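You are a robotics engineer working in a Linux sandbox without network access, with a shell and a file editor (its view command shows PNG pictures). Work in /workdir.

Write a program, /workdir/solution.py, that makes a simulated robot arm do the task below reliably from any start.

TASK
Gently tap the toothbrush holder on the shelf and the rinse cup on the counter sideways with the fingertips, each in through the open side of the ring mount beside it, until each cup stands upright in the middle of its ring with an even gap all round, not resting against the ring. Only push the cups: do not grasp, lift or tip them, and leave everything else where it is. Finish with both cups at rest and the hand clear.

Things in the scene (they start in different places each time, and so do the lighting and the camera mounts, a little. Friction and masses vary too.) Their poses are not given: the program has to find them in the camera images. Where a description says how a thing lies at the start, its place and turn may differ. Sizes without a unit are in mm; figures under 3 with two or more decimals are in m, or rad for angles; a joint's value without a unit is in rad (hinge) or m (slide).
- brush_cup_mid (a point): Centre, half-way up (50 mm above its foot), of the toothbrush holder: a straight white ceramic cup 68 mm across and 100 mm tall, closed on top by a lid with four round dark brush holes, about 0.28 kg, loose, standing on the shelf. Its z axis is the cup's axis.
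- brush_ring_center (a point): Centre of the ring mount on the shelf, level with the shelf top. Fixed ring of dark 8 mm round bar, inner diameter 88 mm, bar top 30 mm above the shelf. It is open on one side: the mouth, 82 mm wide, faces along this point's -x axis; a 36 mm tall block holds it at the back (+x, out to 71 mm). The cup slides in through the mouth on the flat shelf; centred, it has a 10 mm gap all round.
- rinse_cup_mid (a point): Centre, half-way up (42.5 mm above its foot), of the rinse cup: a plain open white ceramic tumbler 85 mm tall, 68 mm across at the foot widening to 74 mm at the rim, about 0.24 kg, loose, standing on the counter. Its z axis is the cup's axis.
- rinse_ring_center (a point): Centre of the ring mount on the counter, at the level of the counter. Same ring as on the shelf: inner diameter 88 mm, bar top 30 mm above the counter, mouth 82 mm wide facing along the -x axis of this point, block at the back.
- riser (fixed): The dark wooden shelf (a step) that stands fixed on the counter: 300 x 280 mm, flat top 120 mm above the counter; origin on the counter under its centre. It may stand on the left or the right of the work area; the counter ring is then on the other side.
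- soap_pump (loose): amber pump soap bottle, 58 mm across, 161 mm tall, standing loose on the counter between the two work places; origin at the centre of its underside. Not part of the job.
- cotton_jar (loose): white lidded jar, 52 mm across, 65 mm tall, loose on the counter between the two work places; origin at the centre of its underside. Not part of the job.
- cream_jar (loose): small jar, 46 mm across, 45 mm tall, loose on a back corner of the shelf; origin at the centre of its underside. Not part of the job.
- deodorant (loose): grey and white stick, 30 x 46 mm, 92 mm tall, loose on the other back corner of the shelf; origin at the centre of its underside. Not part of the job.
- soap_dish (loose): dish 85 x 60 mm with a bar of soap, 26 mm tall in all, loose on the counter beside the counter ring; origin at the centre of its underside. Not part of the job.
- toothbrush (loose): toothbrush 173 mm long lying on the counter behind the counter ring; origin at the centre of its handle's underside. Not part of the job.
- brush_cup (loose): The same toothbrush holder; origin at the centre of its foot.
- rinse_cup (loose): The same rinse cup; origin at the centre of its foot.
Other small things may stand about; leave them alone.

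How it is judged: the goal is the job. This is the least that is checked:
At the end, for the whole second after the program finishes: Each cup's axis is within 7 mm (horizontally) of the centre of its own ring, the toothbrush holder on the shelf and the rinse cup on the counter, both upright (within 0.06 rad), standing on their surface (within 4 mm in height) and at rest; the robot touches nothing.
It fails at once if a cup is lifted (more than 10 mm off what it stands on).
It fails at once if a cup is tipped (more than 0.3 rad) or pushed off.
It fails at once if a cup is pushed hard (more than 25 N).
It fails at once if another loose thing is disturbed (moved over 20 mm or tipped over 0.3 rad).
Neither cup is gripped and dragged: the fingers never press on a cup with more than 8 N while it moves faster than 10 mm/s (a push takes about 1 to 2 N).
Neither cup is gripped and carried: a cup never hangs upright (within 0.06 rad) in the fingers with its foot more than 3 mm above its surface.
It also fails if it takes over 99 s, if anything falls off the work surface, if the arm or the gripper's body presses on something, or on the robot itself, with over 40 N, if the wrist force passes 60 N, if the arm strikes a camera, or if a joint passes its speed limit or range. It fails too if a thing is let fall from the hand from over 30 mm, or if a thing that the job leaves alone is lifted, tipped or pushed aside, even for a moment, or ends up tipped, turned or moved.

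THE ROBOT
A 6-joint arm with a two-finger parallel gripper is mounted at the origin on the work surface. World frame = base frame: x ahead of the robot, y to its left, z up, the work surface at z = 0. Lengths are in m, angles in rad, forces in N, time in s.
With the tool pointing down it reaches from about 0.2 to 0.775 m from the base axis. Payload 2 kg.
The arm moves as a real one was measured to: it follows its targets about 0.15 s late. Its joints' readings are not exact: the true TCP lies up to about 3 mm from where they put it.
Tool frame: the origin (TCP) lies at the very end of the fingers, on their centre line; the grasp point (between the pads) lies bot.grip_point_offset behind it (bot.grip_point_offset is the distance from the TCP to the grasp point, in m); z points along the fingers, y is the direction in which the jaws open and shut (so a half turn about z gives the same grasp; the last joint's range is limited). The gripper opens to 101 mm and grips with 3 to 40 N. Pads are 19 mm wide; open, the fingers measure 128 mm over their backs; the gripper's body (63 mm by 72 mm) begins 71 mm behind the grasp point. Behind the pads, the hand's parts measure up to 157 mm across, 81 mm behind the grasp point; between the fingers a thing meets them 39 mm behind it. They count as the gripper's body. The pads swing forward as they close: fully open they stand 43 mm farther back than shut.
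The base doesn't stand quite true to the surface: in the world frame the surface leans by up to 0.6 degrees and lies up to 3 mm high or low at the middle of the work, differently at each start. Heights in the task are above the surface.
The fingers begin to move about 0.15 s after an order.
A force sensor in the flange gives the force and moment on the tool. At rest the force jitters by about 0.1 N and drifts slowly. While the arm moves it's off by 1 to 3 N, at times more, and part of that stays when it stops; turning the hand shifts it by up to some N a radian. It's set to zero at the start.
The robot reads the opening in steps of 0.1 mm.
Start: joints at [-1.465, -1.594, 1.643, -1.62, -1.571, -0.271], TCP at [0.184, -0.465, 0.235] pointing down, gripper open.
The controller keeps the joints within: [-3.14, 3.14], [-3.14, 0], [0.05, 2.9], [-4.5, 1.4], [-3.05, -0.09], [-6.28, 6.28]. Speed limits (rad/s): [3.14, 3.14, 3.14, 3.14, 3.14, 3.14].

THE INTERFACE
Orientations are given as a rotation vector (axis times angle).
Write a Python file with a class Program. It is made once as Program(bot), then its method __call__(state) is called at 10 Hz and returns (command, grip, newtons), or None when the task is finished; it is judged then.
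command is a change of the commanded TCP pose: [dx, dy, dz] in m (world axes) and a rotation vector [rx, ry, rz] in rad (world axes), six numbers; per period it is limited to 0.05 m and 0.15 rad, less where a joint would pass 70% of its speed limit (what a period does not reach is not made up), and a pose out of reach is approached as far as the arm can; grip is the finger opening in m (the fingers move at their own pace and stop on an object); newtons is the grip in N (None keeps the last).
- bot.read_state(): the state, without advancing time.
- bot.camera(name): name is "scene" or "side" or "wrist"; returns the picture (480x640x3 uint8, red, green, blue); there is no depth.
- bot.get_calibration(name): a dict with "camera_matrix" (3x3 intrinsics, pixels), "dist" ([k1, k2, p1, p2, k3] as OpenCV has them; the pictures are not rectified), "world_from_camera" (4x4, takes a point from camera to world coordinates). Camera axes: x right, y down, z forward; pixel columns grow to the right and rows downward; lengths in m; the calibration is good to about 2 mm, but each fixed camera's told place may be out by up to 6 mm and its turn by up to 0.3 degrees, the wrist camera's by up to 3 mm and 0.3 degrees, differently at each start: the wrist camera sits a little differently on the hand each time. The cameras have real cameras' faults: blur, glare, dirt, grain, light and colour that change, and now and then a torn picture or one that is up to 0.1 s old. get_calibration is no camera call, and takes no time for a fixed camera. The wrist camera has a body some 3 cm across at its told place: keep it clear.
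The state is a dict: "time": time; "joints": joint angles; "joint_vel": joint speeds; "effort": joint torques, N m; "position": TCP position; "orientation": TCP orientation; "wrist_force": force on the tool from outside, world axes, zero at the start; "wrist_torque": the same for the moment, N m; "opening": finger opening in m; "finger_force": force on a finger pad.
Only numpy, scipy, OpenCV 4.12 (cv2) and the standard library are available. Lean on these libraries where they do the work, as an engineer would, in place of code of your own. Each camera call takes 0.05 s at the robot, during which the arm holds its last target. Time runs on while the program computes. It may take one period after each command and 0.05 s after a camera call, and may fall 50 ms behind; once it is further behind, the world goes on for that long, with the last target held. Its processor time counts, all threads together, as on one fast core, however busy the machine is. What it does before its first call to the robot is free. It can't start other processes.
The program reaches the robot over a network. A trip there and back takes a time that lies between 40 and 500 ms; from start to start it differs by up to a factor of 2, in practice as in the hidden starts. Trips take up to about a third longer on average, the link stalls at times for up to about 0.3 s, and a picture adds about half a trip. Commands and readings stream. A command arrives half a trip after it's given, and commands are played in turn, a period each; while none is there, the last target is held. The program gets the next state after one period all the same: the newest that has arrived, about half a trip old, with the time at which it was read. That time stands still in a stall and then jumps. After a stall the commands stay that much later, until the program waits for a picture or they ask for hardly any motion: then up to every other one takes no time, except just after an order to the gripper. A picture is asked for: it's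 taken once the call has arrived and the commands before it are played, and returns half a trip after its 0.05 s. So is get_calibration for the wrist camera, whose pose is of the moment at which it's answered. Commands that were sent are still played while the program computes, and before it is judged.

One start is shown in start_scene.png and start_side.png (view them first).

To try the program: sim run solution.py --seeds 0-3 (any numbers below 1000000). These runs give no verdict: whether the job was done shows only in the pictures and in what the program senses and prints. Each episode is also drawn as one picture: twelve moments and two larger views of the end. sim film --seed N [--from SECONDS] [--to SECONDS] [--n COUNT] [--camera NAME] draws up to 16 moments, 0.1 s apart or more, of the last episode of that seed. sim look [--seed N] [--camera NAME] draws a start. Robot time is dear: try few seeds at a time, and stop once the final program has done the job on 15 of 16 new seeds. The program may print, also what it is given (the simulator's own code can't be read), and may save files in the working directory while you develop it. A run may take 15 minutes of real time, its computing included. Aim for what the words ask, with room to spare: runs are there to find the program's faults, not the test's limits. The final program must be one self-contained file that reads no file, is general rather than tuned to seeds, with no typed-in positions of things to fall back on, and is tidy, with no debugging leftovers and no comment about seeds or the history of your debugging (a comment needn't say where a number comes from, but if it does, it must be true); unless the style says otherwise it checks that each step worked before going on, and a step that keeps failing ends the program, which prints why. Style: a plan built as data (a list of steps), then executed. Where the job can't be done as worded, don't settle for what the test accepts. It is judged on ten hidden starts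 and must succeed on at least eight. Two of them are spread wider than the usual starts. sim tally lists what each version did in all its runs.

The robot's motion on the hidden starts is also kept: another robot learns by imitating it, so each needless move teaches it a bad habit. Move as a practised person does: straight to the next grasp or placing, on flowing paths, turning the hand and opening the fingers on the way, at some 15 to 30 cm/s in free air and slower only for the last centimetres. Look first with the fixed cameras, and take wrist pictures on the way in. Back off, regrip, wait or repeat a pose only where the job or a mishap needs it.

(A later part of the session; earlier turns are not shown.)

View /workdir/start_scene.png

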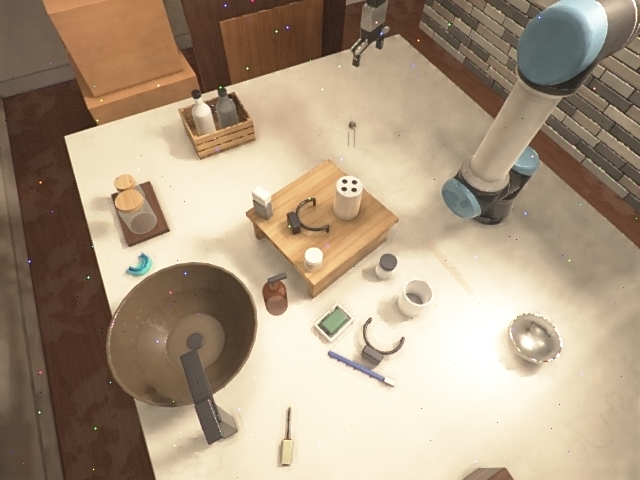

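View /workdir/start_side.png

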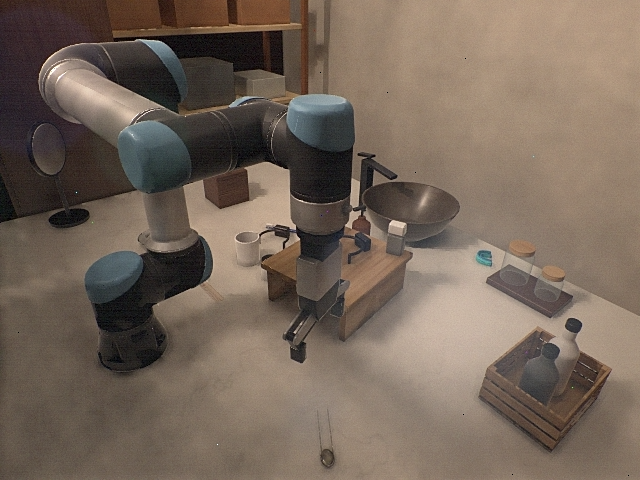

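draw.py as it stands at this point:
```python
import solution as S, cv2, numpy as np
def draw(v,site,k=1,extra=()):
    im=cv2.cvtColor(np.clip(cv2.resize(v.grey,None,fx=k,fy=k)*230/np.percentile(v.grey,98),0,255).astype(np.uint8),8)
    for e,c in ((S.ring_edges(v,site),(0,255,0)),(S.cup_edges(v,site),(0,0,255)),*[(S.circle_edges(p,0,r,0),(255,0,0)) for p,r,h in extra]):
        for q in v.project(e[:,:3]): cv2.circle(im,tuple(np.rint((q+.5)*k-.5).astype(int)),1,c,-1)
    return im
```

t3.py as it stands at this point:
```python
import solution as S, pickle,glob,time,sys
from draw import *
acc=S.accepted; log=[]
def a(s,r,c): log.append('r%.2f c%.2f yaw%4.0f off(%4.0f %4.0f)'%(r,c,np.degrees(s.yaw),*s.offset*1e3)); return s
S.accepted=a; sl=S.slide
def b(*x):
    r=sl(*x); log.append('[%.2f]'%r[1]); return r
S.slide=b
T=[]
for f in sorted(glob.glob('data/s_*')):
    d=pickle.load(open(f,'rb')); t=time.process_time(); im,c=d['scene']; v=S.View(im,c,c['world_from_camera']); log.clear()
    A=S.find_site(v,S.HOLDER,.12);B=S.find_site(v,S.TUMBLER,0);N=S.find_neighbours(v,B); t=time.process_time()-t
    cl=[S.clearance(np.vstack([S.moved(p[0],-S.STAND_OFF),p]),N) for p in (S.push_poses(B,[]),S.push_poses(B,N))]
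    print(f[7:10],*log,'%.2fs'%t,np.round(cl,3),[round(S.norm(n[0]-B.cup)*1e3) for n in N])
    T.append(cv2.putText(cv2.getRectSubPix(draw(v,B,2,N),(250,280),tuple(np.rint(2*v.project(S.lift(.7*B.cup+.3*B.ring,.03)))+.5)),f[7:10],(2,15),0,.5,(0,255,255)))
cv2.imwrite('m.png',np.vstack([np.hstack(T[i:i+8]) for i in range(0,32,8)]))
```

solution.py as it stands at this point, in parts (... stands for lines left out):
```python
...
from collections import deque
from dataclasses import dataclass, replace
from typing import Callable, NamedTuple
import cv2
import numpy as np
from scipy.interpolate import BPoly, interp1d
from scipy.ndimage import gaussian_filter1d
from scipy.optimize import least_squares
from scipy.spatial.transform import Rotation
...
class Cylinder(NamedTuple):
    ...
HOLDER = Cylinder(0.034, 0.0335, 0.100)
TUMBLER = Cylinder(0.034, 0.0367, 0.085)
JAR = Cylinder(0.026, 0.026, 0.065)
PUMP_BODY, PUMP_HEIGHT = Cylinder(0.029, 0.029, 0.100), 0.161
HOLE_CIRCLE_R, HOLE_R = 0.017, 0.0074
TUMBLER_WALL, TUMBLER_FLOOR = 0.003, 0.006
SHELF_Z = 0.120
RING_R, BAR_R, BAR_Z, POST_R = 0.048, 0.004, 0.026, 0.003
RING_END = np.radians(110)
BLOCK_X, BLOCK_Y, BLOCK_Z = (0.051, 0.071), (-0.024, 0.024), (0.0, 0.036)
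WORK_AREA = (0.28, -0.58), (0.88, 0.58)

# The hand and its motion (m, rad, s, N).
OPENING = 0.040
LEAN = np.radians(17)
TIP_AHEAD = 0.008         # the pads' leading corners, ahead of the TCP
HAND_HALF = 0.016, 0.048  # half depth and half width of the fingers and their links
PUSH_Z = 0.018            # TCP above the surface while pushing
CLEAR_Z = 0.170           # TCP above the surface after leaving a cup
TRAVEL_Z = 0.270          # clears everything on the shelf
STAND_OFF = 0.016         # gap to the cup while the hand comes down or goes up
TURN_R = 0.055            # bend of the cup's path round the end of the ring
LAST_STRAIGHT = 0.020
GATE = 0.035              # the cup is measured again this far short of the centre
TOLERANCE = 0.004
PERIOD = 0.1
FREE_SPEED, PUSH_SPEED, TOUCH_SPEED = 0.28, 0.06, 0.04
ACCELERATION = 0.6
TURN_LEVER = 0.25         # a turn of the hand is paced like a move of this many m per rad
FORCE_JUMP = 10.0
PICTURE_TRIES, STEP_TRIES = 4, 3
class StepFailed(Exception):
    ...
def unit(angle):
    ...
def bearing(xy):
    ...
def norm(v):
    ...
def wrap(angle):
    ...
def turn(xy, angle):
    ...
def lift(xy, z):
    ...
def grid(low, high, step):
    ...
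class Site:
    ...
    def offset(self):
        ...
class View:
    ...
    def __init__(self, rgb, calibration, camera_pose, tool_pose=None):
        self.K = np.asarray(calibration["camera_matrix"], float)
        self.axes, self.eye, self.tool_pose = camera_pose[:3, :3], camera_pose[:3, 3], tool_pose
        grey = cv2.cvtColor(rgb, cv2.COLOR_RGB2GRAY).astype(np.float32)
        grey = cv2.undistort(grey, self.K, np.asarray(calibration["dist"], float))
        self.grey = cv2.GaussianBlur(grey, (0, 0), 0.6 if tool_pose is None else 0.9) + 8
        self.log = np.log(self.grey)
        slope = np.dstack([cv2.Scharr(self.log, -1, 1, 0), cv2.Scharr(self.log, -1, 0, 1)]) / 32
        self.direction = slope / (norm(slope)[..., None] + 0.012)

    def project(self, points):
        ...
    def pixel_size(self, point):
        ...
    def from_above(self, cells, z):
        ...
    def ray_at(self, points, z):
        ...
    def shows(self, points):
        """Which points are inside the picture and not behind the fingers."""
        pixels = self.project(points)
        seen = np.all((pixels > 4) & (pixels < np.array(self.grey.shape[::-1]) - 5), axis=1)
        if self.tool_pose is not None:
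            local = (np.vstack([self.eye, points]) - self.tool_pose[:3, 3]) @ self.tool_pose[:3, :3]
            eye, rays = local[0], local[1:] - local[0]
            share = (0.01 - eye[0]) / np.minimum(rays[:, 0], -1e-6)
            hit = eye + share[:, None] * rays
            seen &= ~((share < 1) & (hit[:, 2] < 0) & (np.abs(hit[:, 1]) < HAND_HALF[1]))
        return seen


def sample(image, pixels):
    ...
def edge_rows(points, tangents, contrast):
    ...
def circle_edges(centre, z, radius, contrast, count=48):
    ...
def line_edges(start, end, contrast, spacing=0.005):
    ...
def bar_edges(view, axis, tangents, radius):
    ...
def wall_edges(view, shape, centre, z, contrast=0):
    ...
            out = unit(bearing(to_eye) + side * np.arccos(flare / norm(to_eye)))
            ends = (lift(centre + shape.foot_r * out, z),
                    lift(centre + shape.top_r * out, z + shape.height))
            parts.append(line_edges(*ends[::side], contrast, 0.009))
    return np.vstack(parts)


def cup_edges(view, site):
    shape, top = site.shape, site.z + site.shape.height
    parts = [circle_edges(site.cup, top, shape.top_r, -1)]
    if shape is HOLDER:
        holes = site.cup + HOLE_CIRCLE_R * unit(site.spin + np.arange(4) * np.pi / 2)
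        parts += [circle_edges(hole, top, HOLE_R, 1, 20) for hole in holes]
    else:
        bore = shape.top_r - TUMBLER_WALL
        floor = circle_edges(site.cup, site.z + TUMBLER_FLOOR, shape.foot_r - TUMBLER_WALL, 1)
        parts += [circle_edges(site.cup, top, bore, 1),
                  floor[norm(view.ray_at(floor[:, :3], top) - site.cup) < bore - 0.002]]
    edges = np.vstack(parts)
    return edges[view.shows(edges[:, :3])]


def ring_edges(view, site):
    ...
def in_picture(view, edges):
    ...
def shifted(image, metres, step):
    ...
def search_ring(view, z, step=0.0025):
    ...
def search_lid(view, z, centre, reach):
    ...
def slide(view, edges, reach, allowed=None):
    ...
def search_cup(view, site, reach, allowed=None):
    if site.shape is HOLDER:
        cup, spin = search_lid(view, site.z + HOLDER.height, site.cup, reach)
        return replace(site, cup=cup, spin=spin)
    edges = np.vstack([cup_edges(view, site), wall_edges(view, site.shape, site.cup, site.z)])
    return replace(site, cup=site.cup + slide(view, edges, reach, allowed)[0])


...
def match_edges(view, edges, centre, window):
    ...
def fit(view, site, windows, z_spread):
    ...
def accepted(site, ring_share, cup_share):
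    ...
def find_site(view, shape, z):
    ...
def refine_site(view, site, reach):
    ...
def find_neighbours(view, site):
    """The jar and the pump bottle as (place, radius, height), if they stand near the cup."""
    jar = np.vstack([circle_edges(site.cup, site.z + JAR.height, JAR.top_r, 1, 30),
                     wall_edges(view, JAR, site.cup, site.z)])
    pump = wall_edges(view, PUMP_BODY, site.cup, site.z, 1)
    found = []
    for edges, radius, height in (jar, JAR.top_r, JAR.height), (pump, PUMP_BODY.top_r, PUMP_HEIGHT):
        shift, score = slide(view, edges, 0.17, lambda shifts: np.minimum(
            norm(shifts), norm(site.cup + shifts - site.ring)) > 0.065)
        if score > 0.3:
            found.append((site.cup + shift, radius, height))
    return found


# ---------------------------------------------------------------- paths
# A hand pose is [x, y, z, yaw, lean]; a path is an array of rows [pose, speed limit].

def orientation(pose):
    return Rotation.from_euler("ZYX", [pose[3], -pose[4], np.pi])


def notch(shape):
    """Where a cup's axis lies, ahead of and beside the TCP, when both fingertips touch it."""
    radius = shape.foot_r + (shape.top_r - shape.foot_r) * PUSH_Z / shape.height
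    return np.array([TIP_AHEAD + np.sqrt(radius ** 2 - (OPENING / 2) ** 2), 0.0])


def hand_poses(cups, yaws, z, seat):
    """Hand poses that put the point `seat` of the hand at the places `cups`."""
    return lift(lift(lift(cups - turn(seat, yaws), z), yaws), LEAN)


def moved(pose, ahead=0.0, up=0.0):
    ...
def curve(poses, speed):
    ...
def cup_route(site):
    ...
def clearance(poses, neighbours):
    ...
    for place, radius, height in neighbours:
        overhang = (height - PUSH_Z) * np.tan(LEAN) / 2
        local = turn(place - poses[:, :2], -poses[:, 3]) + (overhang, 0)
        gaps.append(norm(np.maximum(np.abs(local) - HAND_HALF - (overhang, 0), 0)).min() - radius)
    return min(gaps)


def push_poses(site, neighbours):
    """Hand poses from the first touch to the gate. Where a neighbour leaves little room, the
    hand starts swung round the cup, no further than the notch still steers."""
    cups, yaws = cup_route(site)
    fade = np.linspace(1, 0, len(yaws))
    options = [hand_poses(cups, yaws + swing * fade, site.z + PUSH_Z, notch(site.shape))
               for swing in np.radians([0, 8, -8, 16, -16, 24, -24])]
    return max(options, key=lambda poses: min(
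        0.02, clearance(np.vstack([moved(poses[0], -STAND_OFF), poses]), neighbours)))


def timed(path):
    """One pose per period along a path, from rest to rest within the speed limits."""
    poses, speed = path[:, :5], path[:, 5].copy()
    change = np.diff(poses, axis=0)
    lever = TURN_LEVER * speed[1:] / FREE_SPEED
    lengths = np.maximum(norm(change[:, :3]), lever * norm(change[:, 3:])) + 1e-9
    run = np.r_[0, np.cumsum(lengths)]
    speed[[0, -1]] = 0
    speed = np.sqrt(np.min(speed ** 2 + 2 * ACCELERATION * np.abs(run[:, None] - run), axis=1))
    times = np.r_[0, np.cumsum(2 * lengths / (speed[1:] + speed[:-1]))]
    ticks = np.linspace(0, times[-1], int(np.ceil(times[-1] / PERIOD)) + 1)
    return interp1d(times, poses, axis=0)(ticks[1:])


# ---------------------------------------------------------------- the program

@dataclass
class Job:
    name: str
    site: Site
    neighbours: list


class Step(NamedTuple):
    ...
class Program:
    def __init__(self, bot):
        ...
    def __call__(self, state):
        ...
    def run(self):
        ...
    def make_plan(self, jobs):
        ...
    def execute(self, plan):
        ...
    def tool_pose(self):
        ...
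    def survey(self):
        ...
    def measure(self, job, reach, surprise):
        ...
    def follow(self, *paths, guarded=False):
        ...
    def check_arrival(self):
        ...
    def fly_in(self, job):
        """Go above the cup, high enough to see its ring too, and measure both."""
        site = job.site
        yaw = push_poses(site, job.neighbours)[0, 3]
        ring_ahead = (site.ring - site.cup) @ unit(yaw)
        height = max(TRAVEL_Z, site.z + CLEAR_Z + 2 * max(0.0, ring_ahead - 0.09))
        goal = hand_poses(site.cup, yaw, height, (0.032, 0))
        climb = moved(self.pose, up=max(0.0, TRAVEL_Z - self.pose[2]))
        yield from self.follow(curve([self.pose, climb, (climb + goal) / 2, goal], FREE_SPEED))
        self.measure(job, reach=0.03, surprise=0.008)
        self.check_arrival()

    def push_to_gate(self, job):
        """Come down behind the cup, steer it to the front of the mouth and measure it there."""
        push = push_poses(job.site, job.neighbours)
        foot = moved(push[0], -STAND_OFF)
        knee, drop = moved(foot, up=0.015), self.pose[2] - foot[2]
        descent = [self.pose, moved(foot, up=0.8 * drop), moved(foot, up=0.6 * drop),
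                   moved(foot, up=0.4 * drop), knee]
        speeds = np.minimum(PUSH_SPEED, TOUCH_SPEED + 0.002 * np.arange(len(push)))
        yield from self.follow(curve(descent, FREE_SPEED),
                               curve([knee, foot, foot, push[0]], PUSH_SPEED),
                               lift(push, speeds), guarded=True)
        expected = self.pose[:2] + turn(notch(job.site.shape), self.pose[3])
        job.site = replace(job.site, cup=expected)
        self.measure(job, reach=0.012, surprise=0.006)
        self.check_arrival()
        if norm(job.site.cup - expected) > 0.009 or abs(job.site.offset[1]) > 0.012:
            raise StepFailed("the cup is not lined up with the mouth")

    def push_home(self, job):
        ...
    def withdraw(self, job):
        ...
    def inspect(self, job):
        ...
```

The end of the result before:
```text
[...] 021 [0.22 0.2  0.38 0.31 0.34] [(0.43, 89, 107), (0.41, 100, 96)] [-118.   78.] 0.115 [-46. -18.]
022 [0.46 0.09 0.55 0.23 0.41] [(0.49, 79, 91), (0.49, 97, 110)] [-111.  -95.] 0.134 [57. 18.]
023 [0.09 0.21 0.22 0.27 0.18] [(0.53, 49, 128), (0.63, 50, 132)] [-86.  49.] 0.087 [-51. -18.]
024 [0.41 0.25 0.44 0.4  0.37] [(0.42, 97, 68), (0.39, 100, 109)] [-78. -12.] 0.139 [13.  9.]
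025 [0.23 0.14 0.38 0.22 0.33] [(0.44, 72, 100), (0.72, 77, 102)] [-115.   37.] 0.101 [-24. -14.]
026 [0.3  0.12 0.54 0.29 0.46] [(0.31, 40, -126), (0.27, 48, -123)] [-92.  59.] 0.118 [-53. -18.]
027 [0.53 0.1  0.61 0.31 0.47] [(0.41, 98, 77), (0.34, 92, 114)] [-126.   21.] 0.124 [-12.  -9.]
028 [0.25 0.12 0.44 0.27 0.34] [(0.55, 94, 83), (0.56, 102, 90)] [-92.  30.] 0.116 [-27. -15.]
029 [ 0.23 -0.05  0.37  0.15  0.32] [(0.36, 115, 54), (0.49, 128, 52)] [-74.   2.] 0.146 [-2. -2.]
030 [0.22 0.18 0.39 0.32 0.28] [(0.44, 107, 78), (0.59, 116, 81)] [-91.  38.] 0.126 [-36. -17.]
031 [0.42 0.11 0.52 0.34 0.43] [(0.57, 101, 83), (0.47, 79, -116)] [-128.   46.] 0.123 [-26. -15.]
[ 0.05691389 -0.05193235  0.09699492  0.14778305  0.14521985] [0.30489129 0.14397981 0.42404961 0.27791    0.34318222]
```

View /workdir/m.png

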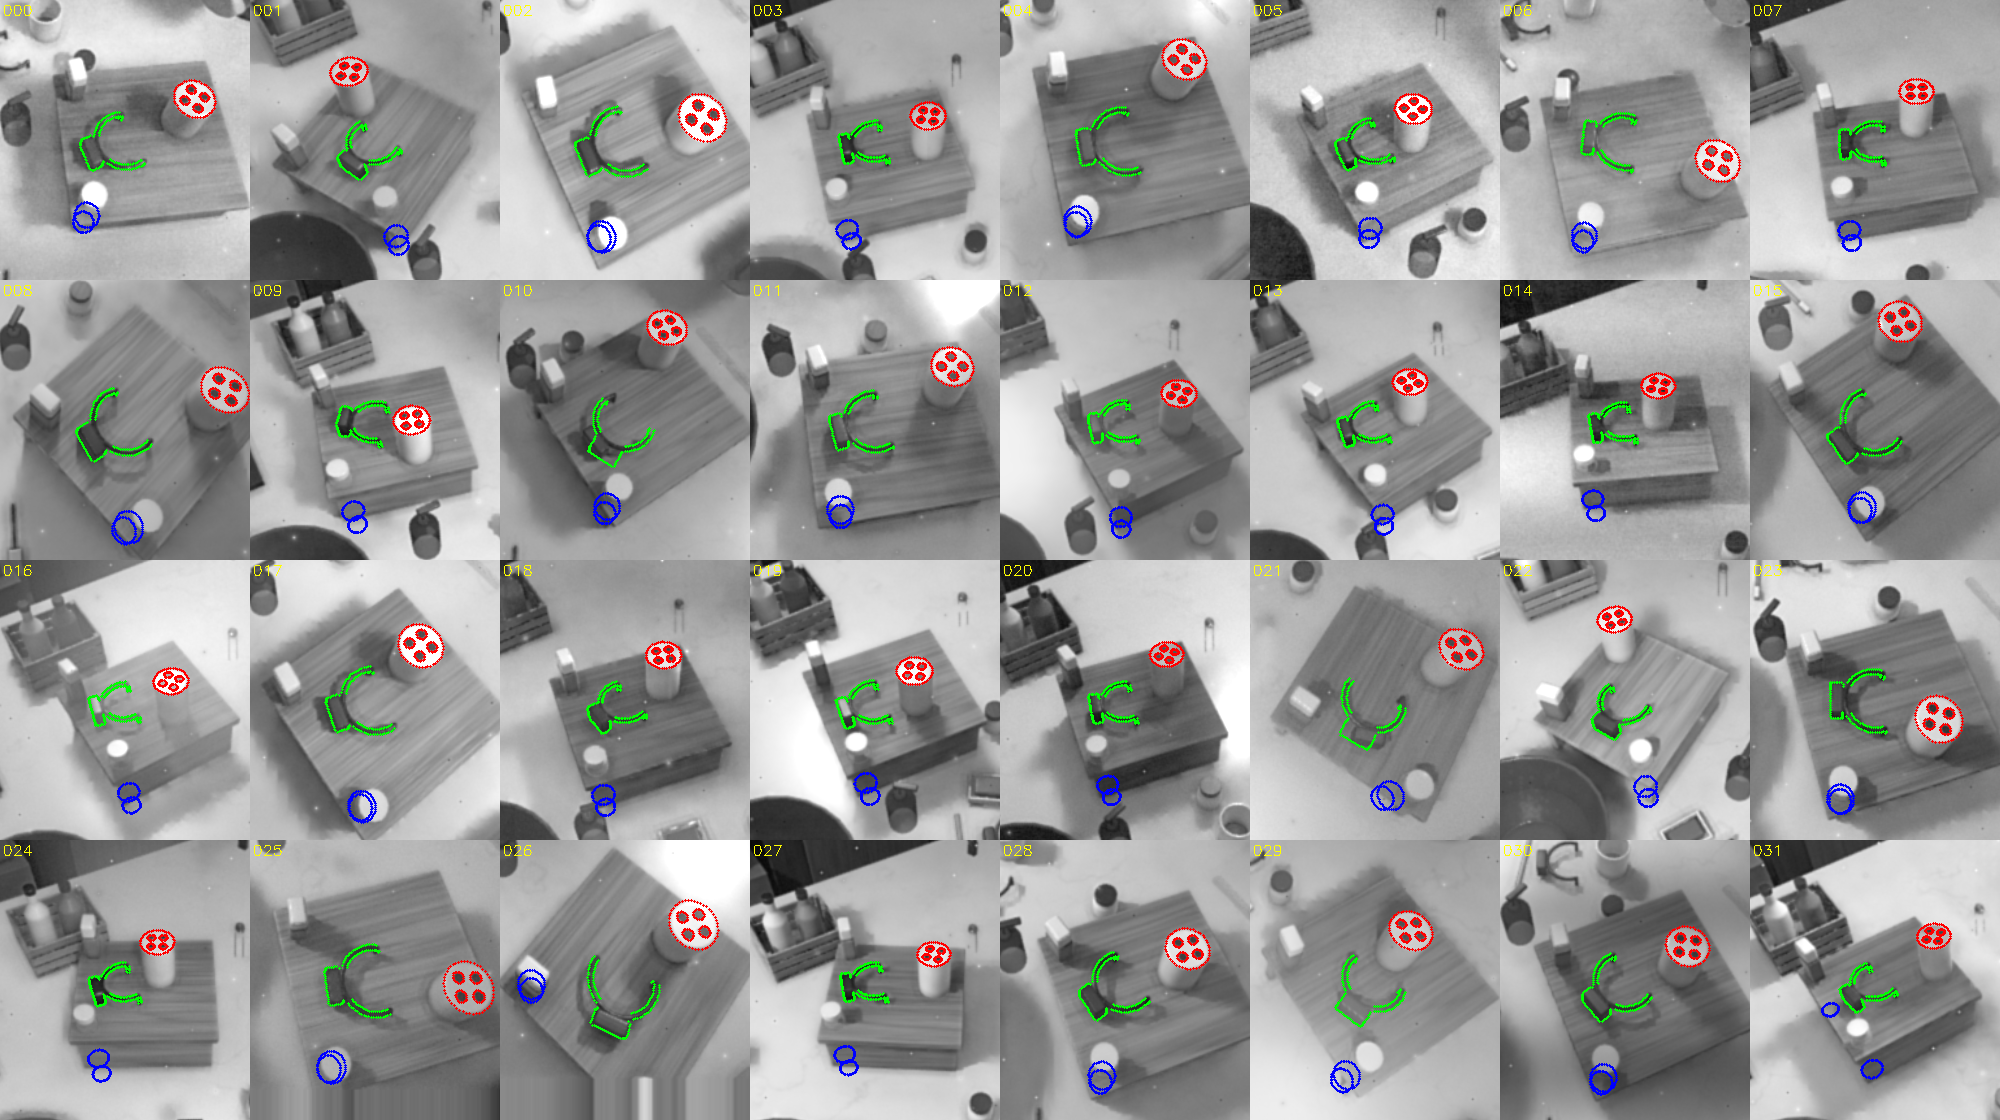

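```bash
cd /workdir; cat > t5.py <<'E'
import pickle,glob,numpy as np
from scipy.spatial.transform import Rotation as R
np.set_printoptions(precision=4,suppress=True)
def fk(q,d,a):
    T=np.eye(4)
    for qi,di,ai,al in zip(q,d,a,np.array([1,0,0,1,-1,0])*np.pi/2):
        c,s,ca,sa=np.cos(qi),np.sin(qi),np.cos(al),np.sin(al)
        T=T@np.array([[c,-s*ca,s*sa,ai*c],[s,c*ca,-c*sa,ai*s],[0,sa,ca,di],[0,0,0,1]])
    return T
for f in sorted(glob.glob('data/f_*'))[:2]:
  for e in pickle.load(open(f,'rb')):
    st=e[3];q=st['joints']+[np.pi,0,0,0,0,0]
    T=fk(q,[.1625,0,0,.1333,.0997,0],[0,-.425,-.3922,0,0,0]); print(st['joints'],T[:3,:3].T@(st['position']-T[:3,3]))
E
python3 t5.py
```

```text
[-1.4653 -1.5939  1.6434 -1.6203 -1.5708 -0.2713] [-0.0006 -0.0003  0.333 ]
[-1.4653 -1.5922  1.5141 -1.4927 -1.5708 -0.7653] [-0.0004 -0.0006  0.333 ]
[-1.4653 -1.5922  1.5141 -1.4927 -1.5708 -2.3848] [ 0.0006 -0.0004  0.333 ]
[-0.9277 -1.8138  1.8204 -1.6823 -1.2374 -1.2594] [-0.0001 -0.0008  0.3332]
[-0.0149 -2.0955  1.9704 -1.7891 -1.5062 -0.1785] [-0.0007 -0.0004  0.333 ]
[-1.4653 -1.5939  1.6434 -1.6203 -1.5708 -0.2713] [-0.0006 -0.0003  0.333 ]
[-1.4653 -1.5922  1.5141 -1.4927 -1.5708 -0.7653] [-0.0004 -0.0006  0.333 ]
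[-1.4653 -1.5922  1.5141 -1.4927 -1.5708 -2.3846] [ 0.0006 -0.0004  0.333 ]
[-0.8267 -1.5022  1.4551 -1.603  -1.2307 -1.3369] [-0.0001 -0.0008  0.3333]
[ 0.656  -1.6839  1.7497 -1.8773 -1.826   0.7992] [-0.0005  0.0002  0.3328]
```

```bash
cd /workdir; python3 - <<'E'
s=open('solution.py').read()
def rep(a,b):
    global s
    assert s.count(a)==1,a
    s=s.replace(a,b)
rep('''# The hand and its motion''','''# The arm (m).
SHOULDER_Z, WRIST_ASIDE, WRIST_LINK, TOOL_LENGTH = 0.1625, 0.1333, 0.0997, 0.333
MAX_STRETCH = 0.790       # shoulder to wrist, with the elbow still bent

# The hand and its motion''')
rep("TURN_R = 0.055 ","TURN_R = 0.050 ")
rep("LAST_STRAIGHT = 0.020","LAST_STRAIGHT = 0.019")
rep('''    edges = np.vstack([cup_edges(view, site), wall_edges(view, site.shape, site.cup, site.z)])
''','''    wall = wall_edges(view, site.shape, site.cup, site.z)
    blur = 0.6 * view.pixel_size(lift(site.cup, site.z + site.shape.height))
    edges = np.vstack([cup_edges(view, site, blur), wall, wall])
''')
rep('''def cup_edges(view, site):
''','''def cup_edges(view, site, blur=0.0):
    """The top of a cup, with its holes or its floor. `blur` widens the rim both ways."""
''')
rep("top, shape.top_r, -1)","top, shape.top_r + blur, -1)")
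rep("bore = shape.top_r - TUMBLER_WALL\n","bore = shape.top_r - TUMBLER_WALL - blur\n")
a=s.index("    found = []\n"); b=s.index("    return found")
s=s[:a]+'''
    def beside_cup(shifts):
        return (norm(shifts) > 0.08) & ((site.cup + shifts - site.ring) @ unit(site.yaw) < -0.03)

    found = []
    for edges, least_score, radius, height in ((jar, 0.3, JAR.top_r, JAR.height),
                                               (pump, 0.5, PUMP_BODY.top_r, PUMP_HEIGHT)):
        shift, score = slide(view, edges, 0.17, beside_cup)
        if score > least_score:
            found.append((site.cup + shift, radius, height))
'''+s[b:]
rep('''def notch(shape):''','''def stretch(pose):
    """Distance from shoulder to wrist that a hand pose takes."""
    pointing = orientation(pose).apply((0, 0, 1))
    wrist = pose[:3] - TOOL_LENGTH * pointing - (0, 0, SHOULDER_Z)
    aside = lift(unit(bearing(wrist) + np.arccos(min(1.0, WRIST_ASIDE / norm(wrist[:2])))), 0)
    link = np.cross(pointing, aside)
    return norm(wrist - WRIST_ASIDE * aside - WRIST_LINK * link / norm(link))


def notch(shape):''')
rep("def hand_poses(cups, yaws, z, seat):","def hand_poses(cups, yaws, z, seat, lean=LEAN):")
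rep("z), yaws), LEAN)","z), yaws), lean)")
a=s.index("def push_poses"); b=s.index("def timed")
s=s[:a]+'''def push_poses(site, neighbours):
    """Hand poses from the first touch to the gate. Where a neighbour or the arm's reach leaves
    little room, the hand starts swung round the cup, no further than the notch still steers."""
    cups, yaws = cup_route(site)
    fade = np.linspace(1, 0, len(yaws))

    def room(poses):
        first = moved(poses[0], -STAND_OFF)
        return min(0.02, clearance(np.vstack([first, poses]), neighbours),
                   MAX_STRETCH + 0.02 - stretch(first))

    return max((hand_poses(cups, yaws + swing * fade, site.z + PUSH_Z, notch(site.shape))
                for swing in np.radians([0, 8, -8, 16, -16, 24, -24])), key=room)


def look_pose(site, push_yaw):
    """A pose above the cup, high enough to see its ring too, and turned as far towards the
    push as the arm's reach and the view of the ring allow."""
    to_ring = site.ring - site.cup
    wanted = bearing(to_ring) + np.clip(wrap(push_yaw - bearing(to_ring)), -0.9, 0.9)
    for yaw in np.linspace(wanted if norm(to_ring) > GATE else push_yaw, bearing(site.cup), 20):
        height = site.z + CLEAR_Z + 2 * max(0.0, to_ring @ unit(yaw) - 0.09)
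        pose = hand_poses(site.cup, yaw, max(TRAVEL_Z, height), (0.032, 0))
        if stretch(pose) < MAX_STRETCH:
            break
    return pose


'''+s[b:]
s=s.replace(", seat, lean=LEAN):",", seat):").replace("z), yaws), lean)","z), yaws), LEAN)")
a=s.index('        """Go above the cup, high'); b=s.index("        climb = ")
s=s[:a]+'''        """Go above the cup and measure it and its ring."""
        goal = look_pose(job.site, push_poses(job.site, job.neighbours)[0, 3])
'''+s[b:]
rep('''        descent = [self.pose, moved(foot, up=0.8 * drop), moved(foot, up=0.6 * drop),
                   moved(foot, up=0.4 * drop), knee]
''','''        behind = notch(job.site.shape) + (STAND_OFF, 0)
        yaws = foot[3] + np.array([0.7, 0.3, 0.0]) * (self.pose[3] - foot[3])
        descent = [self.pose, *hand_poses(job.site.cup, yaws,
                                          foot[2] + np.array([0.8, 0.6, 0.4]) * drop, behind), knee]
''')
open('solution.py','w').write(s)
E
cat > t6.py <<'E'
import solution as S, pickle,glob
from solution import *
for f in sorted(glob.glob('data/s_*')):
    d=pickle.load(open(f,'rb'))
    class B:
        camera=lambda s,n:d[n][0]; get_calibration=lambda s,n:d[n][1]
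    p=Program(B()); p.state=d['st']; p.pose=np.array([.184,-.465,.235,-1.194,0]); p.measure=lambda *a,**k:0; p.check_arrival=lambda:0
    S.print=lambda *a:None
    J=p.survey(); P=[];C=[]
    for c in p.execute(p.make_plan(J)): P.append(p.pose);C.append(c[0])
    st=[stretch(q) for q in P];C=np.array(C);P=np.array(P)
    print(f[7:10],len(P),'stretch %.3f %.3f'%(min(st),max(st)),'v %.3f w %.3f'%(norm(C[:,:3]).max(),norm(C[:,3:]).max()),np.round([P[:,3].min(),P[:,3].max()],2),[len(j.neighbours) for j in J])
E
OPENBLAS_NUM_THREADS=1 python3 t6.py
cat > dbg_tail.py <<'E'

import pickle as _pk
_P=Program; _acc=accepted
def accepted(s,r,c):
    print('   fit r%.2f c%.2f ring(%.1f %.1f) yaw %.1f z %.1f off(%.1f %.1f)'%(r,c,*s.ring*1e3,np.degrees(s.yaw),s.z*1e3,*s.offset*1e3)); return _acc(s,r,c)
class _Bot:
    def __init__(s,b): s.b=b; s.pics=[]; s.ctx=None
    def __getattr__(s,n): return getattr(s.b,n)
    def camera(s,n):
        im=s.b.camera(n); s.pics.append((n,im,s.b.read_state(),s.ctx)); return im
class Program(_P):
    def __init__(s,bot): super().__init__(_Bot(bot)); s.tr=[]
    def measure(s,job,reach,surprise):
        t=job.site; s.bot.ctx=(t.shape is HOLDER,t.z,t.ring,t.yaw,t.cup,t.spin,reach)
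        super().measure(job,reach,surprise)
        F=np.array([x[0]['wrist_force'] for x in s.tr[getattr(s,'k',0):]]); s.k=len(s.tr)
        print('  t %.1f seat'%s.state['time'],np.round(1e3*turn(job.site.cup-s.pose[:2],-s.pose[3]),1),'Fjump %.1f'%(norm(F[7:]-F[:-7]).max() if len(F)>7 else 0))
    def __call__(s,st):
        r=super().__call__(st); s.tr.append((st,s.pose))
        if r is None:
            c=s.bot.get_calibration('scene'); k=int(c['world_from_camera'][0][3]*1e7); print('KEY',k)
            _pk.dump(dict(pics=s.bot.pics,tr=s.tr,scene=c,wrist=s.wrist,mount=s.wrist_mount),open(f'/workdir/data/k_{k}.pkl','wb'))
        return r
E
cat > go.sh <<'E'
cat solution.py dbg_tail.py > dbg.py; sim run dbg.py --seeds $1 > run.log; grep -v "KEY\|printed" run.log | sed 's/(forces smoothed.*limit)//'
python3 - <<'P'
import re,os
for b in re.split(r'(?m)^seed ',open('run.log').read()):
    m=re.match(r'(\d+):.*KEY (\d+)',b,re.S)
    if m: os.rename(f'data/k_{m[2]}.pkl','data/r_%03d.pkl'%int(m[1]))
P
E
cat > show.py <<'E'
import sys,pickle
from solution import *
from draw import *
S.accepted=lambda s,r,c:(print('r%.2f c%.2f'%(r,c),np.round(1e3*s.offset,1),round(s.z*1e3,1)),s)[1]
def views(n):
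    d=pickle.load(open('data/r_%03d.pkl'%int(n),'rb'))
    for nm,im,st,c in d['pics']:
        if nm!='wrist': continue
        T=np.eye(4);T[:3,:3]=Rotation.from_rotvec(st['orientation']).as_matrix();T[:3,3]=st['position']
        yield View(im,d['wrist'],T@d['mount'],T),Site(HOLDER if c[0] else TUMBLER,*c[1:6]),c[6]
if __name__=='__main__':
    T=[draw(v,refine_site(v,s,r)) for n in sys.argv[1:] for v,s,r in views(n)][:12]
    T+=[T[0]*0]*(-len(T)%3); cv2.imwrite('m.png',np.vstack([np.hstack(T[i:i+3]) for i in range(0,len(T),3)]))
E
```

```text
000 160 stretch 0.306 0.561 v 0.028 w 0.104 [-1.19  0.23] [1, 0]
001 183 stretch 0.327 0.806 v 0.028 w 0.112 [-1.19  2.03] [0, 0]
002 162 stretch 0.286 0.641 v 0.028 w 0.045 [-1.19 -0.17] [0, 0]
003 157 stretch 0.342 0.562 v 0.028 w 0.047 [-1.19 -0.07] [0, 1]
004 173 stretch 0.377 0.639 v 0.028 w 0.109 [-1.19  0.54] [0, 0]
005 154 stretch 0.363 0.595 v 0.028 w 0.056 [-1.19 -0.03] [0, 0]
006 172 stretch 0.226 0.698 v 0.028 w 0.091 [-1.19 -0.  ] [0, 0]
007 163 stretch 0.296 0.563 v 0.028 w 0.107 [-1.19  0.49] [0, 0]
008 174 stretch 0.396 0.664 v 0.028 w 0.080 [-1.19 -0.04] [0, 0]
009 161 stretch 0.397 0.637 v 0.028 w 0.089 [-1.4   0.77] [0, 0]
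010 176 stretch 0.326 0.703 v 0.028 w 0.110 [-1.19  1.01] [0, 0]
011 167 stretch 0.295 0.577 v 0.028 w 0.055 [-1.19  0.01] [0, 0]
012 156 stretch 0.313 0.561 v 0.028 w 0.054 [-1.19  0.1 ] [0, 0]
013 158 stretch 0.371 0.562 v 0.028 w 0.089 [-1.19 -0.07] [0, 0]
014 155 stretch 0.376 0.562 v 0.028 w 0.107 [-1.19  0.14] [0, 0]
015 167 stretch 0.301 0.633 v 0.028 w 0.109 [-1.19  0.99] [0, 0]
016 163 stretch 0.287 0.583 v 0.028 w 0.068 [-1.19  0.41] [0, 0]
017 163 stretch 0.420 0.631 v 0.028 w 0.108 [-1.19  0.51] [0, 0]
018 153 stretch 0.331 0.561 v 0.028 w 0.098 [-1.19  0.08] [0, 1]
019 155 stretch 0.304 0.561 v 0.028 w 0.050 [-1.19 -0.2 ] [0, 0]
020 157 stretch 0.297 0.564 v 0.027 w 0.108 [-1.19  0.66] [0, 2]
021 181 stretch 0.361 0.605 v 0.028 w 0.075 [-1.19  0.46] [0, 0]
022 177 stretch 0.284 0.790 v 0.028 w 0.112 [-1.19  1.45] [0, 2]
023 160 stretch 0.224 0.721 v 0.028 w 0.078 [-1.39 -0.37] [1, 0]
024 158 stretch 0.385 0.593 v 0.028 w 0.108 [-1.19  0.05] [0, 0]
025 174 stretch 0.452 0.739 v 0.028 w 0.111 [-1.19  0.68] [0, 0]
026 163 stretch 0.299 0.612 v 0.028 w 0.111 [-1.19  0.61] [0, 0]
027 172 stretch 0.365 0.680 v 0.028 w 0.061 [-1.19 -0.34] [0, 0]
028 161 stretch 0.421 0.638 v 0.028 w 0.110 [-1.19  0.74] [0, 0]
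029 155 stretch 0.329 0.562 v 0.028 w 0.108 [-1.19  0.72] [0, 0]
030 155 stretch 0.231 0.560 v 0.027 w 0.058 [-1.19  0.15] [1, 0]
031 171 stretch 0.308 0.608 v 0.028 w 0.081 [-1.19  0.13] [0, 0]
```

```bash
cd /workdir; bash go.sh 2-3; python3 show.py 2 3 >/dev/null
```

View /workdir/m.png

```text
seed 2: ran (20.61 s, 0.16 s of it while the program computed)
  peaks : {'wrist_N': 0.89, 'joint_speed': 0.28}
       fit r0.97 c0.91 ring(621.4 290.6) yaw -9.6 z 120.0 off(-102.9 22.4)
       fit r0.94 c0.58 ring(525.6 -290.1) yaw -44.7 z -0.0 off(-94.7 -6.2)
       fit r1.00 c0.99 ring(526.5 -302.2) yaw -44.5 z -4.1 off(-96.5 -6.4)
      t 2.5 seat [38.6 -9.2] Fjump 2.6
       fit r0.95 c0.90 ring(527.3 -303.7) yaw -44.5 z -2.9 off(-39.8 -1.5)
      t 6.0 seat [33.7 -0.6] Fjump 2.5
       fit r1.00 c0.99 ring(526.0 -302.1) yaw -44.6 z -2.9 off(1.4 -0.3)
      t 9.0 seat [49.  -0.8] Fjump 2.2
    The rinse cup stands 1.4 mm from the centre of its ring.
       fit r0.82 c1.00 ring(623.5 287.8) yaw -9.0 z 119.8 off(-105.2 24.2)
      t 12.4 seat [32.5 -1.8] Fjump 2.6
       fit r0.94 c0.86 ring(623.9 287.3) yaw -9.9 z 122.2 off(-38.5 1.5)
      t 15.7 seat [33.1 -1.5] Fjump 2.1
       fit r0.88 c1.00 ring(622.3 287.4) yaw -9.7 z 121.7 off(0.9 -0.0)
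      t 18.8 seat [48.4 -1.8] Fjump 2.2
    The toothbrush holder stands 0.9 mm from the centre of its ring.
seed 3: ran (19.8 s, 0.33 s of it while the program computed)
  peaks : {'wrist_N': 1.51, 'joint_speed': 0.26}
       fit r0.90 c0.98 ring(554.7 -250.8) yaw -18.7 z 120.0 off(-105.9 23.2)
       fit r0.98 c0.78 ring(598.1 170.4) yaw -4.1 z -0.0 off(-95.6 12.6)
       fit r0.79 c0.96 ring(556.9 -253.3) yaw -18.5 z 116.4 off(-109.0 21.1)
      t 2.7 seat [32.9 -4.1] Fjump 2.9
       fit r0.90 c0.89 ring(556.0 -254.7) yaw -18.6 z 119.3 off(-35.8 3.7)
      t 6.1 seat [34.6 -0.6] Fjump 2.2
       fit r0.75 c0.97 ring(554.4 -252.9) yaw -19.3 z 119.1 off(1.3 -0.3)
      t 9.0 seat [49.8  0.3] Fjump 3.1
    The toothbrush holder stands 1.3 mm from the centre of its ring.
       fit r0.90 c0.92 ring(599.9 172.2) yaw -4.0 z -3.0 off(-98.3 12.1)
      t 11.6 seat [30.7  1. ] Fjump 2.1
       fit r0.97 c0.83 ring(602.0 170.4) yaw -4.0 z -0.6 off(-37.8 3.3)
      t 15.1 seat [35.9 -0.3] Fjump 2.6
       fit r0.98 c0.98 ring(599.3 171.4) yaw -4.2 z -0.2 off(2.0 -0.3)
      t 18.1 seat [51.1  0.3] Fjump 2.6
    The rinse cup stands 2.1 mm from the centre of its ring.
seed 2 drawn, picture: /workdir/pics/film_37_2.png
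seed 3 drawn, picture: /workdir/pics/film_37_3.png
2 run
```

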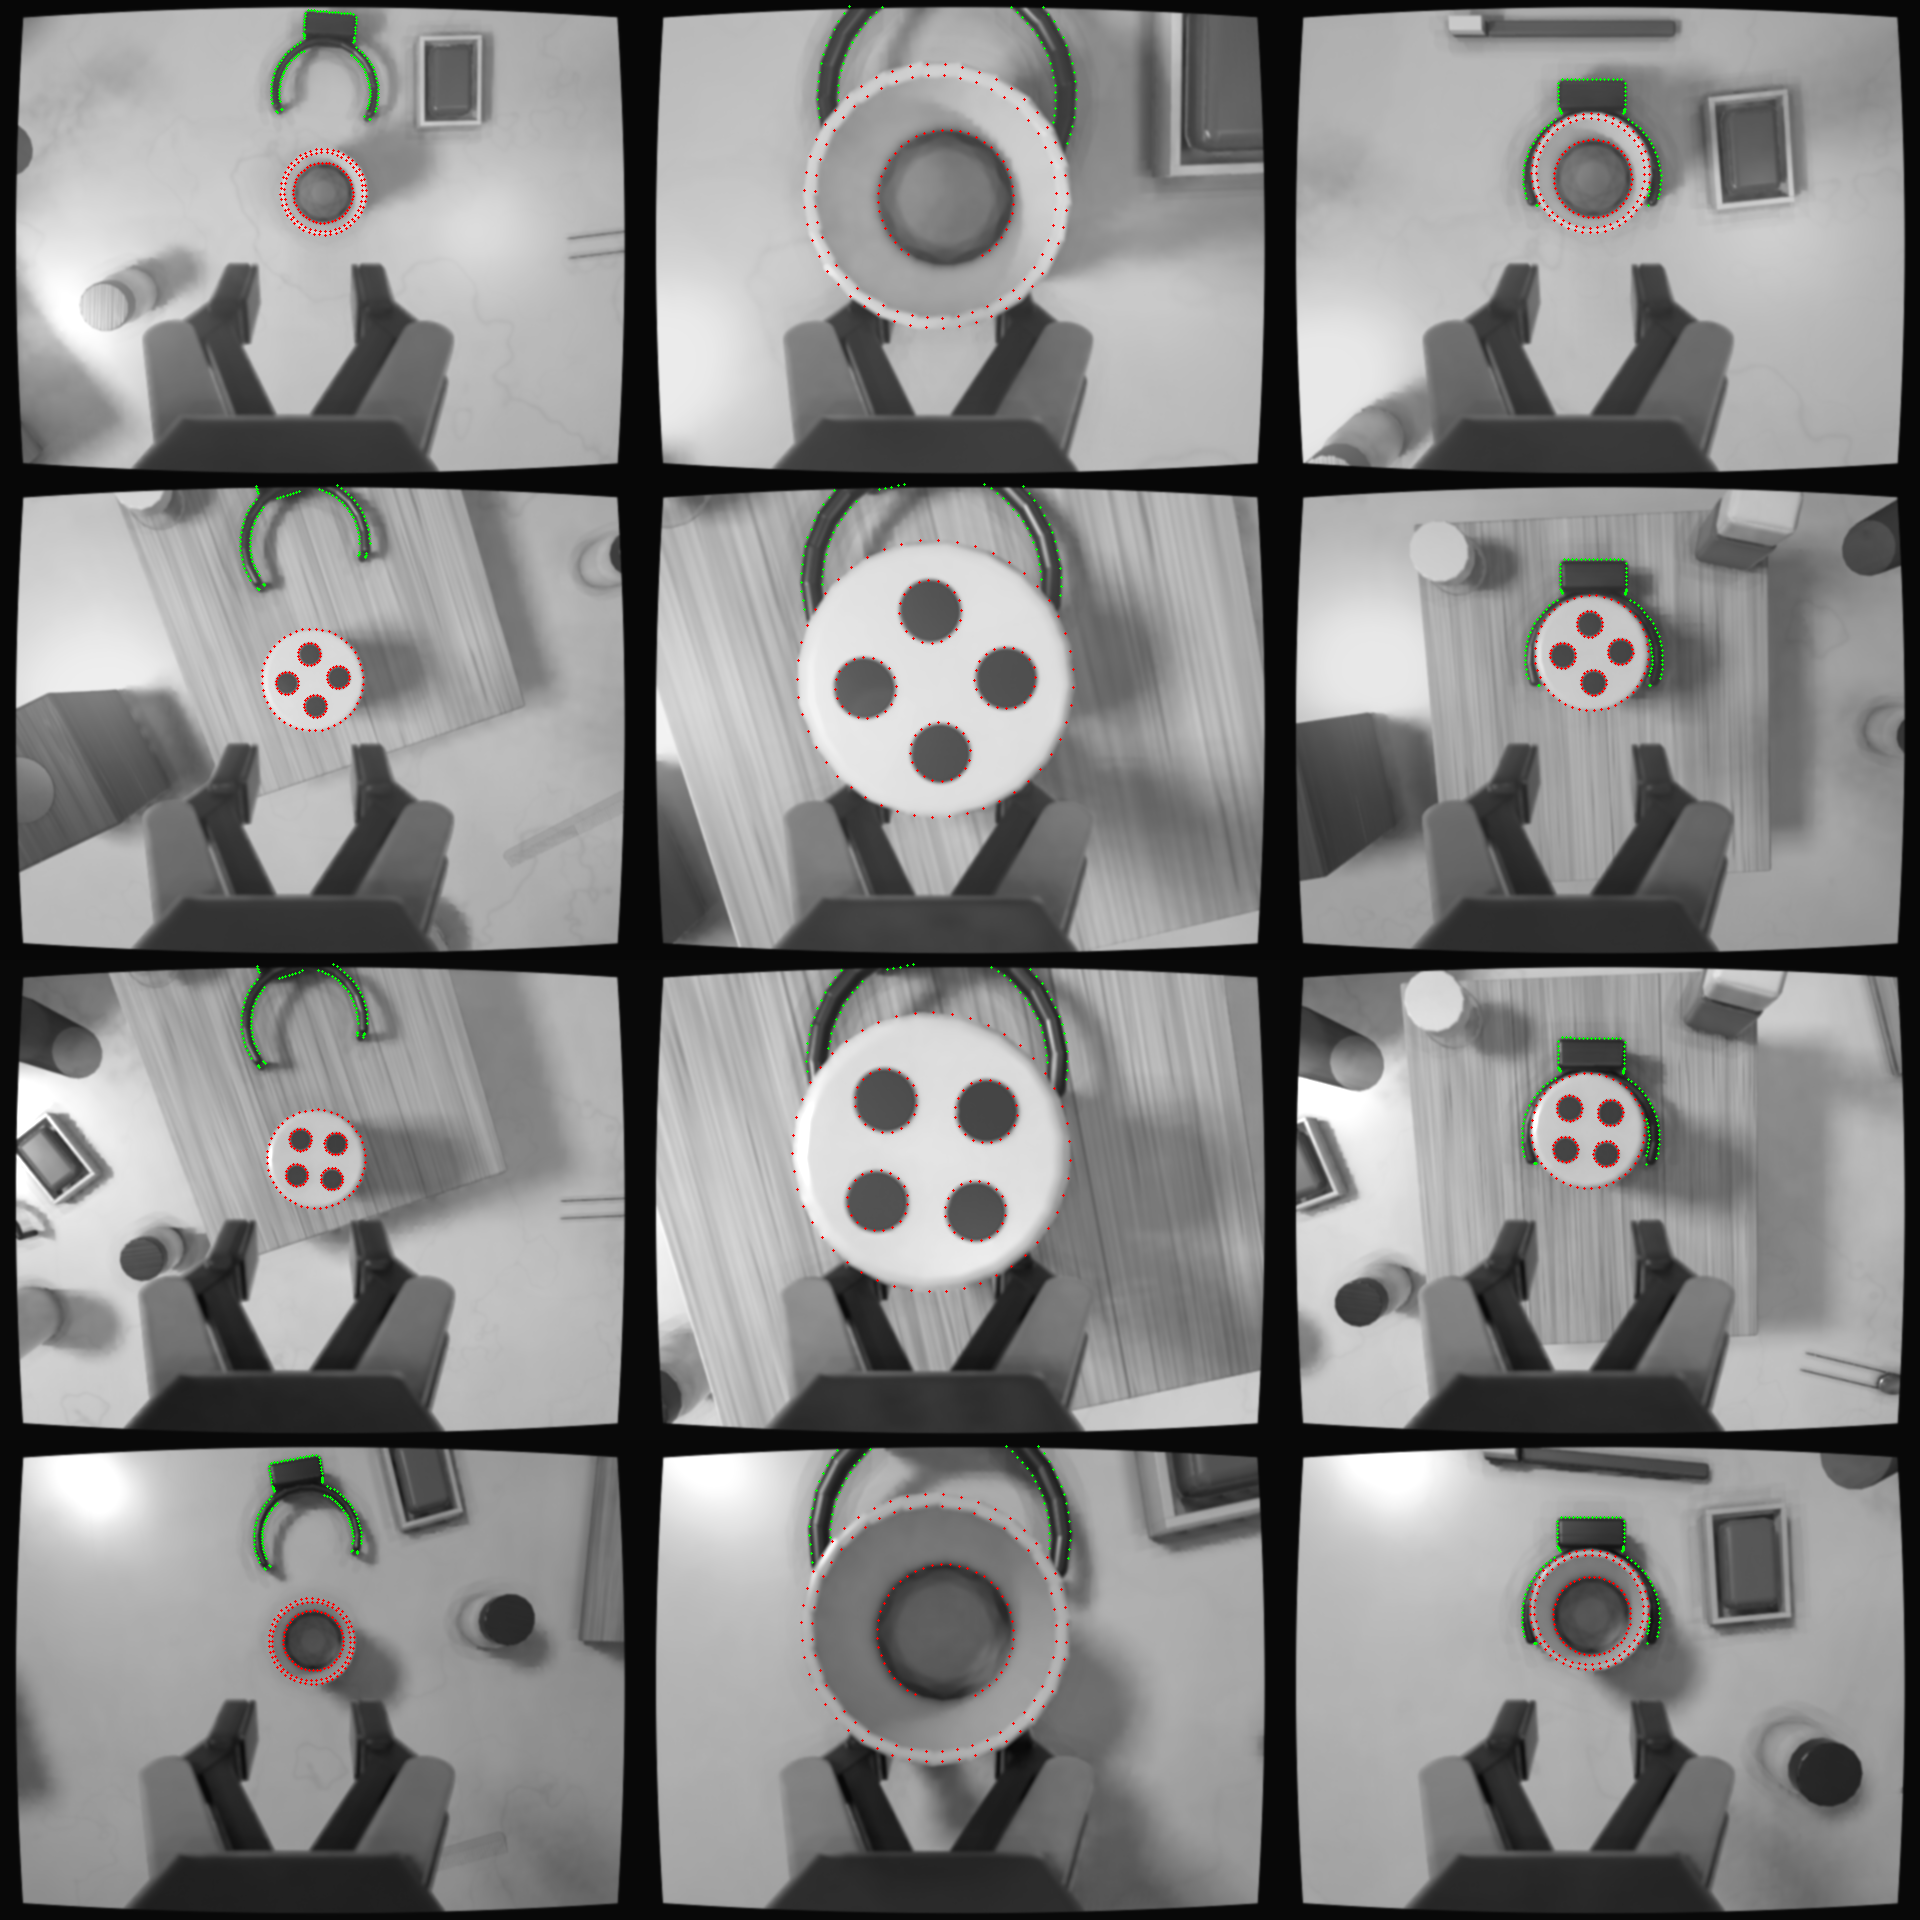

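```bash
cd /workdir; cat > ed.py <<'E'
s=open('solution.py').read()
def rep(a,b):
    global s
    assert s.count(a)==1,a
    s=s.replace(a,b); open('solution.py','w').write(s)
E
python3 - <<'E'
from ed import rep
rep('''        grey = cv2.undistort(grey, self.K, np.asarray(calibration["dist"], float))
''','''        size = grey.shape[::-1]
        source, _ = cv2.initUndistortRectifyMap(self.K, np.asarray(calibration["dist"], float),
                                                None, self.K, size, cv2.CV_32FC2)
        self.inside = np.all((source > 5) & (source < np.array(size) - 6), 2).astype(np.float32)
        self.inside[[0, -1]] = self.inside[:, [0, -1]] = 0
        grey = sample(grey, source)
''')
rep('''        pixels = self.project(points)
        seen = np.all((pixels > 4) & (pixels < np.array(self.grey.shape[::-1]) - 5), axis=1)
''','''        seen = sample(self.inside, self.project(points)[None])[0] > 0.99
''')
E
cat > t7.py <<'E'
from show import *
S.accepted=lambda s,r,c:s
V=[x for n in sys.argv[1:] for x in views(n)]
for R,bx,bz in ((.048,.071,.036),(.0477,.071,.036),(.0477,.071,.034),(.0477,None,0)):
    S.RING_R=R; S.BLOCK_X=(.051,bx) if bx else (.5,.51); S.BLOCK_Z=(0,bz or .03)
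    o=[]
    for v,s,r in V:
        s=refine_site(v,s,r); e=S.ring_edges(v,s); rr=norm(e[:,:2]-s.ring); px=v.pixel_size(lift(s.ring,s.z+.026))*1e3; x=turn(e[:,:2]-s.ring,-s.yaw)[:,0]
        g=[np.median(match_edges(v,e[m],s.ring,4)[0])*px if m.sum()>11 else np.nan for m in (rr<R-.002,(rr>R+.002)&(rr<.053),x>.0705)]
        o.append([*(s.offset*1e3),s.z*1e3,*g])
    print(R,bx,bz);print(np.round(np.nanmean(np.reshape(o,(-1,3,6)),0),2))
E
python3 -W ignore t7.py 2 3
```

View /workdir/pics/film_37_3.png

```text
0.048 0.071 0.036
[[-1.0265e+02  1.0950e+01  5.7260e+01 -1.2000e-01  2.2000e-01 -4.8000e-01]
 [-3.8030e+01  1.9200e+00  5.9460e+01 -1.0000e-01 -1.0000e-02         nan]
 [ 1.4100e+00 -2.2000e-01  5.9430e+01         nan  1.4000e-01 -3.3000e-01]]
0.0477 0.071 0.036
[[-1.0281e+02  1.0040e+01  5.8110e+01 -2.8000e-01  2.8000e-01 -4.8000e-01]
 [-3.7680e+01  2.4900e+00  5.9460e+01 -4.0000e-02 -6.0000e-02         nan]
 [ 1.2900e+00 -1.3000e-01  5.9700e+01         nan  3.5000e-01 -5.7000e-01]]
0.0477 0.071 0.034
[[-1.0282e+02  1.0040e+01  5.8200e+01 -2.8000e-01  2.8000e-01 -2.4000e-01]
 [-3.7680e+01  2.4900e+00  5.9460e+01 -4.0000e-02 -6.0000e-02         nan]
 [ 1.0500e+00 -1.5000e-01  5.9880e+01         nan  2.4000e-01 -3.3000e-01]]
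0.0477 None 0
[[-1.0329e+02  8.2700e+00  5.8050e+01 -2.2000e-01  2.2000e-01         nan]
 [-3.7680e+01  2.4900e+00  5.9460e+01 -4.0000e-02 -6.0000e-02         nan]
 [ 7.5000e-01 -2.2000e-01  6.0030e+01         nan  1.4000e-01         nan]]
```

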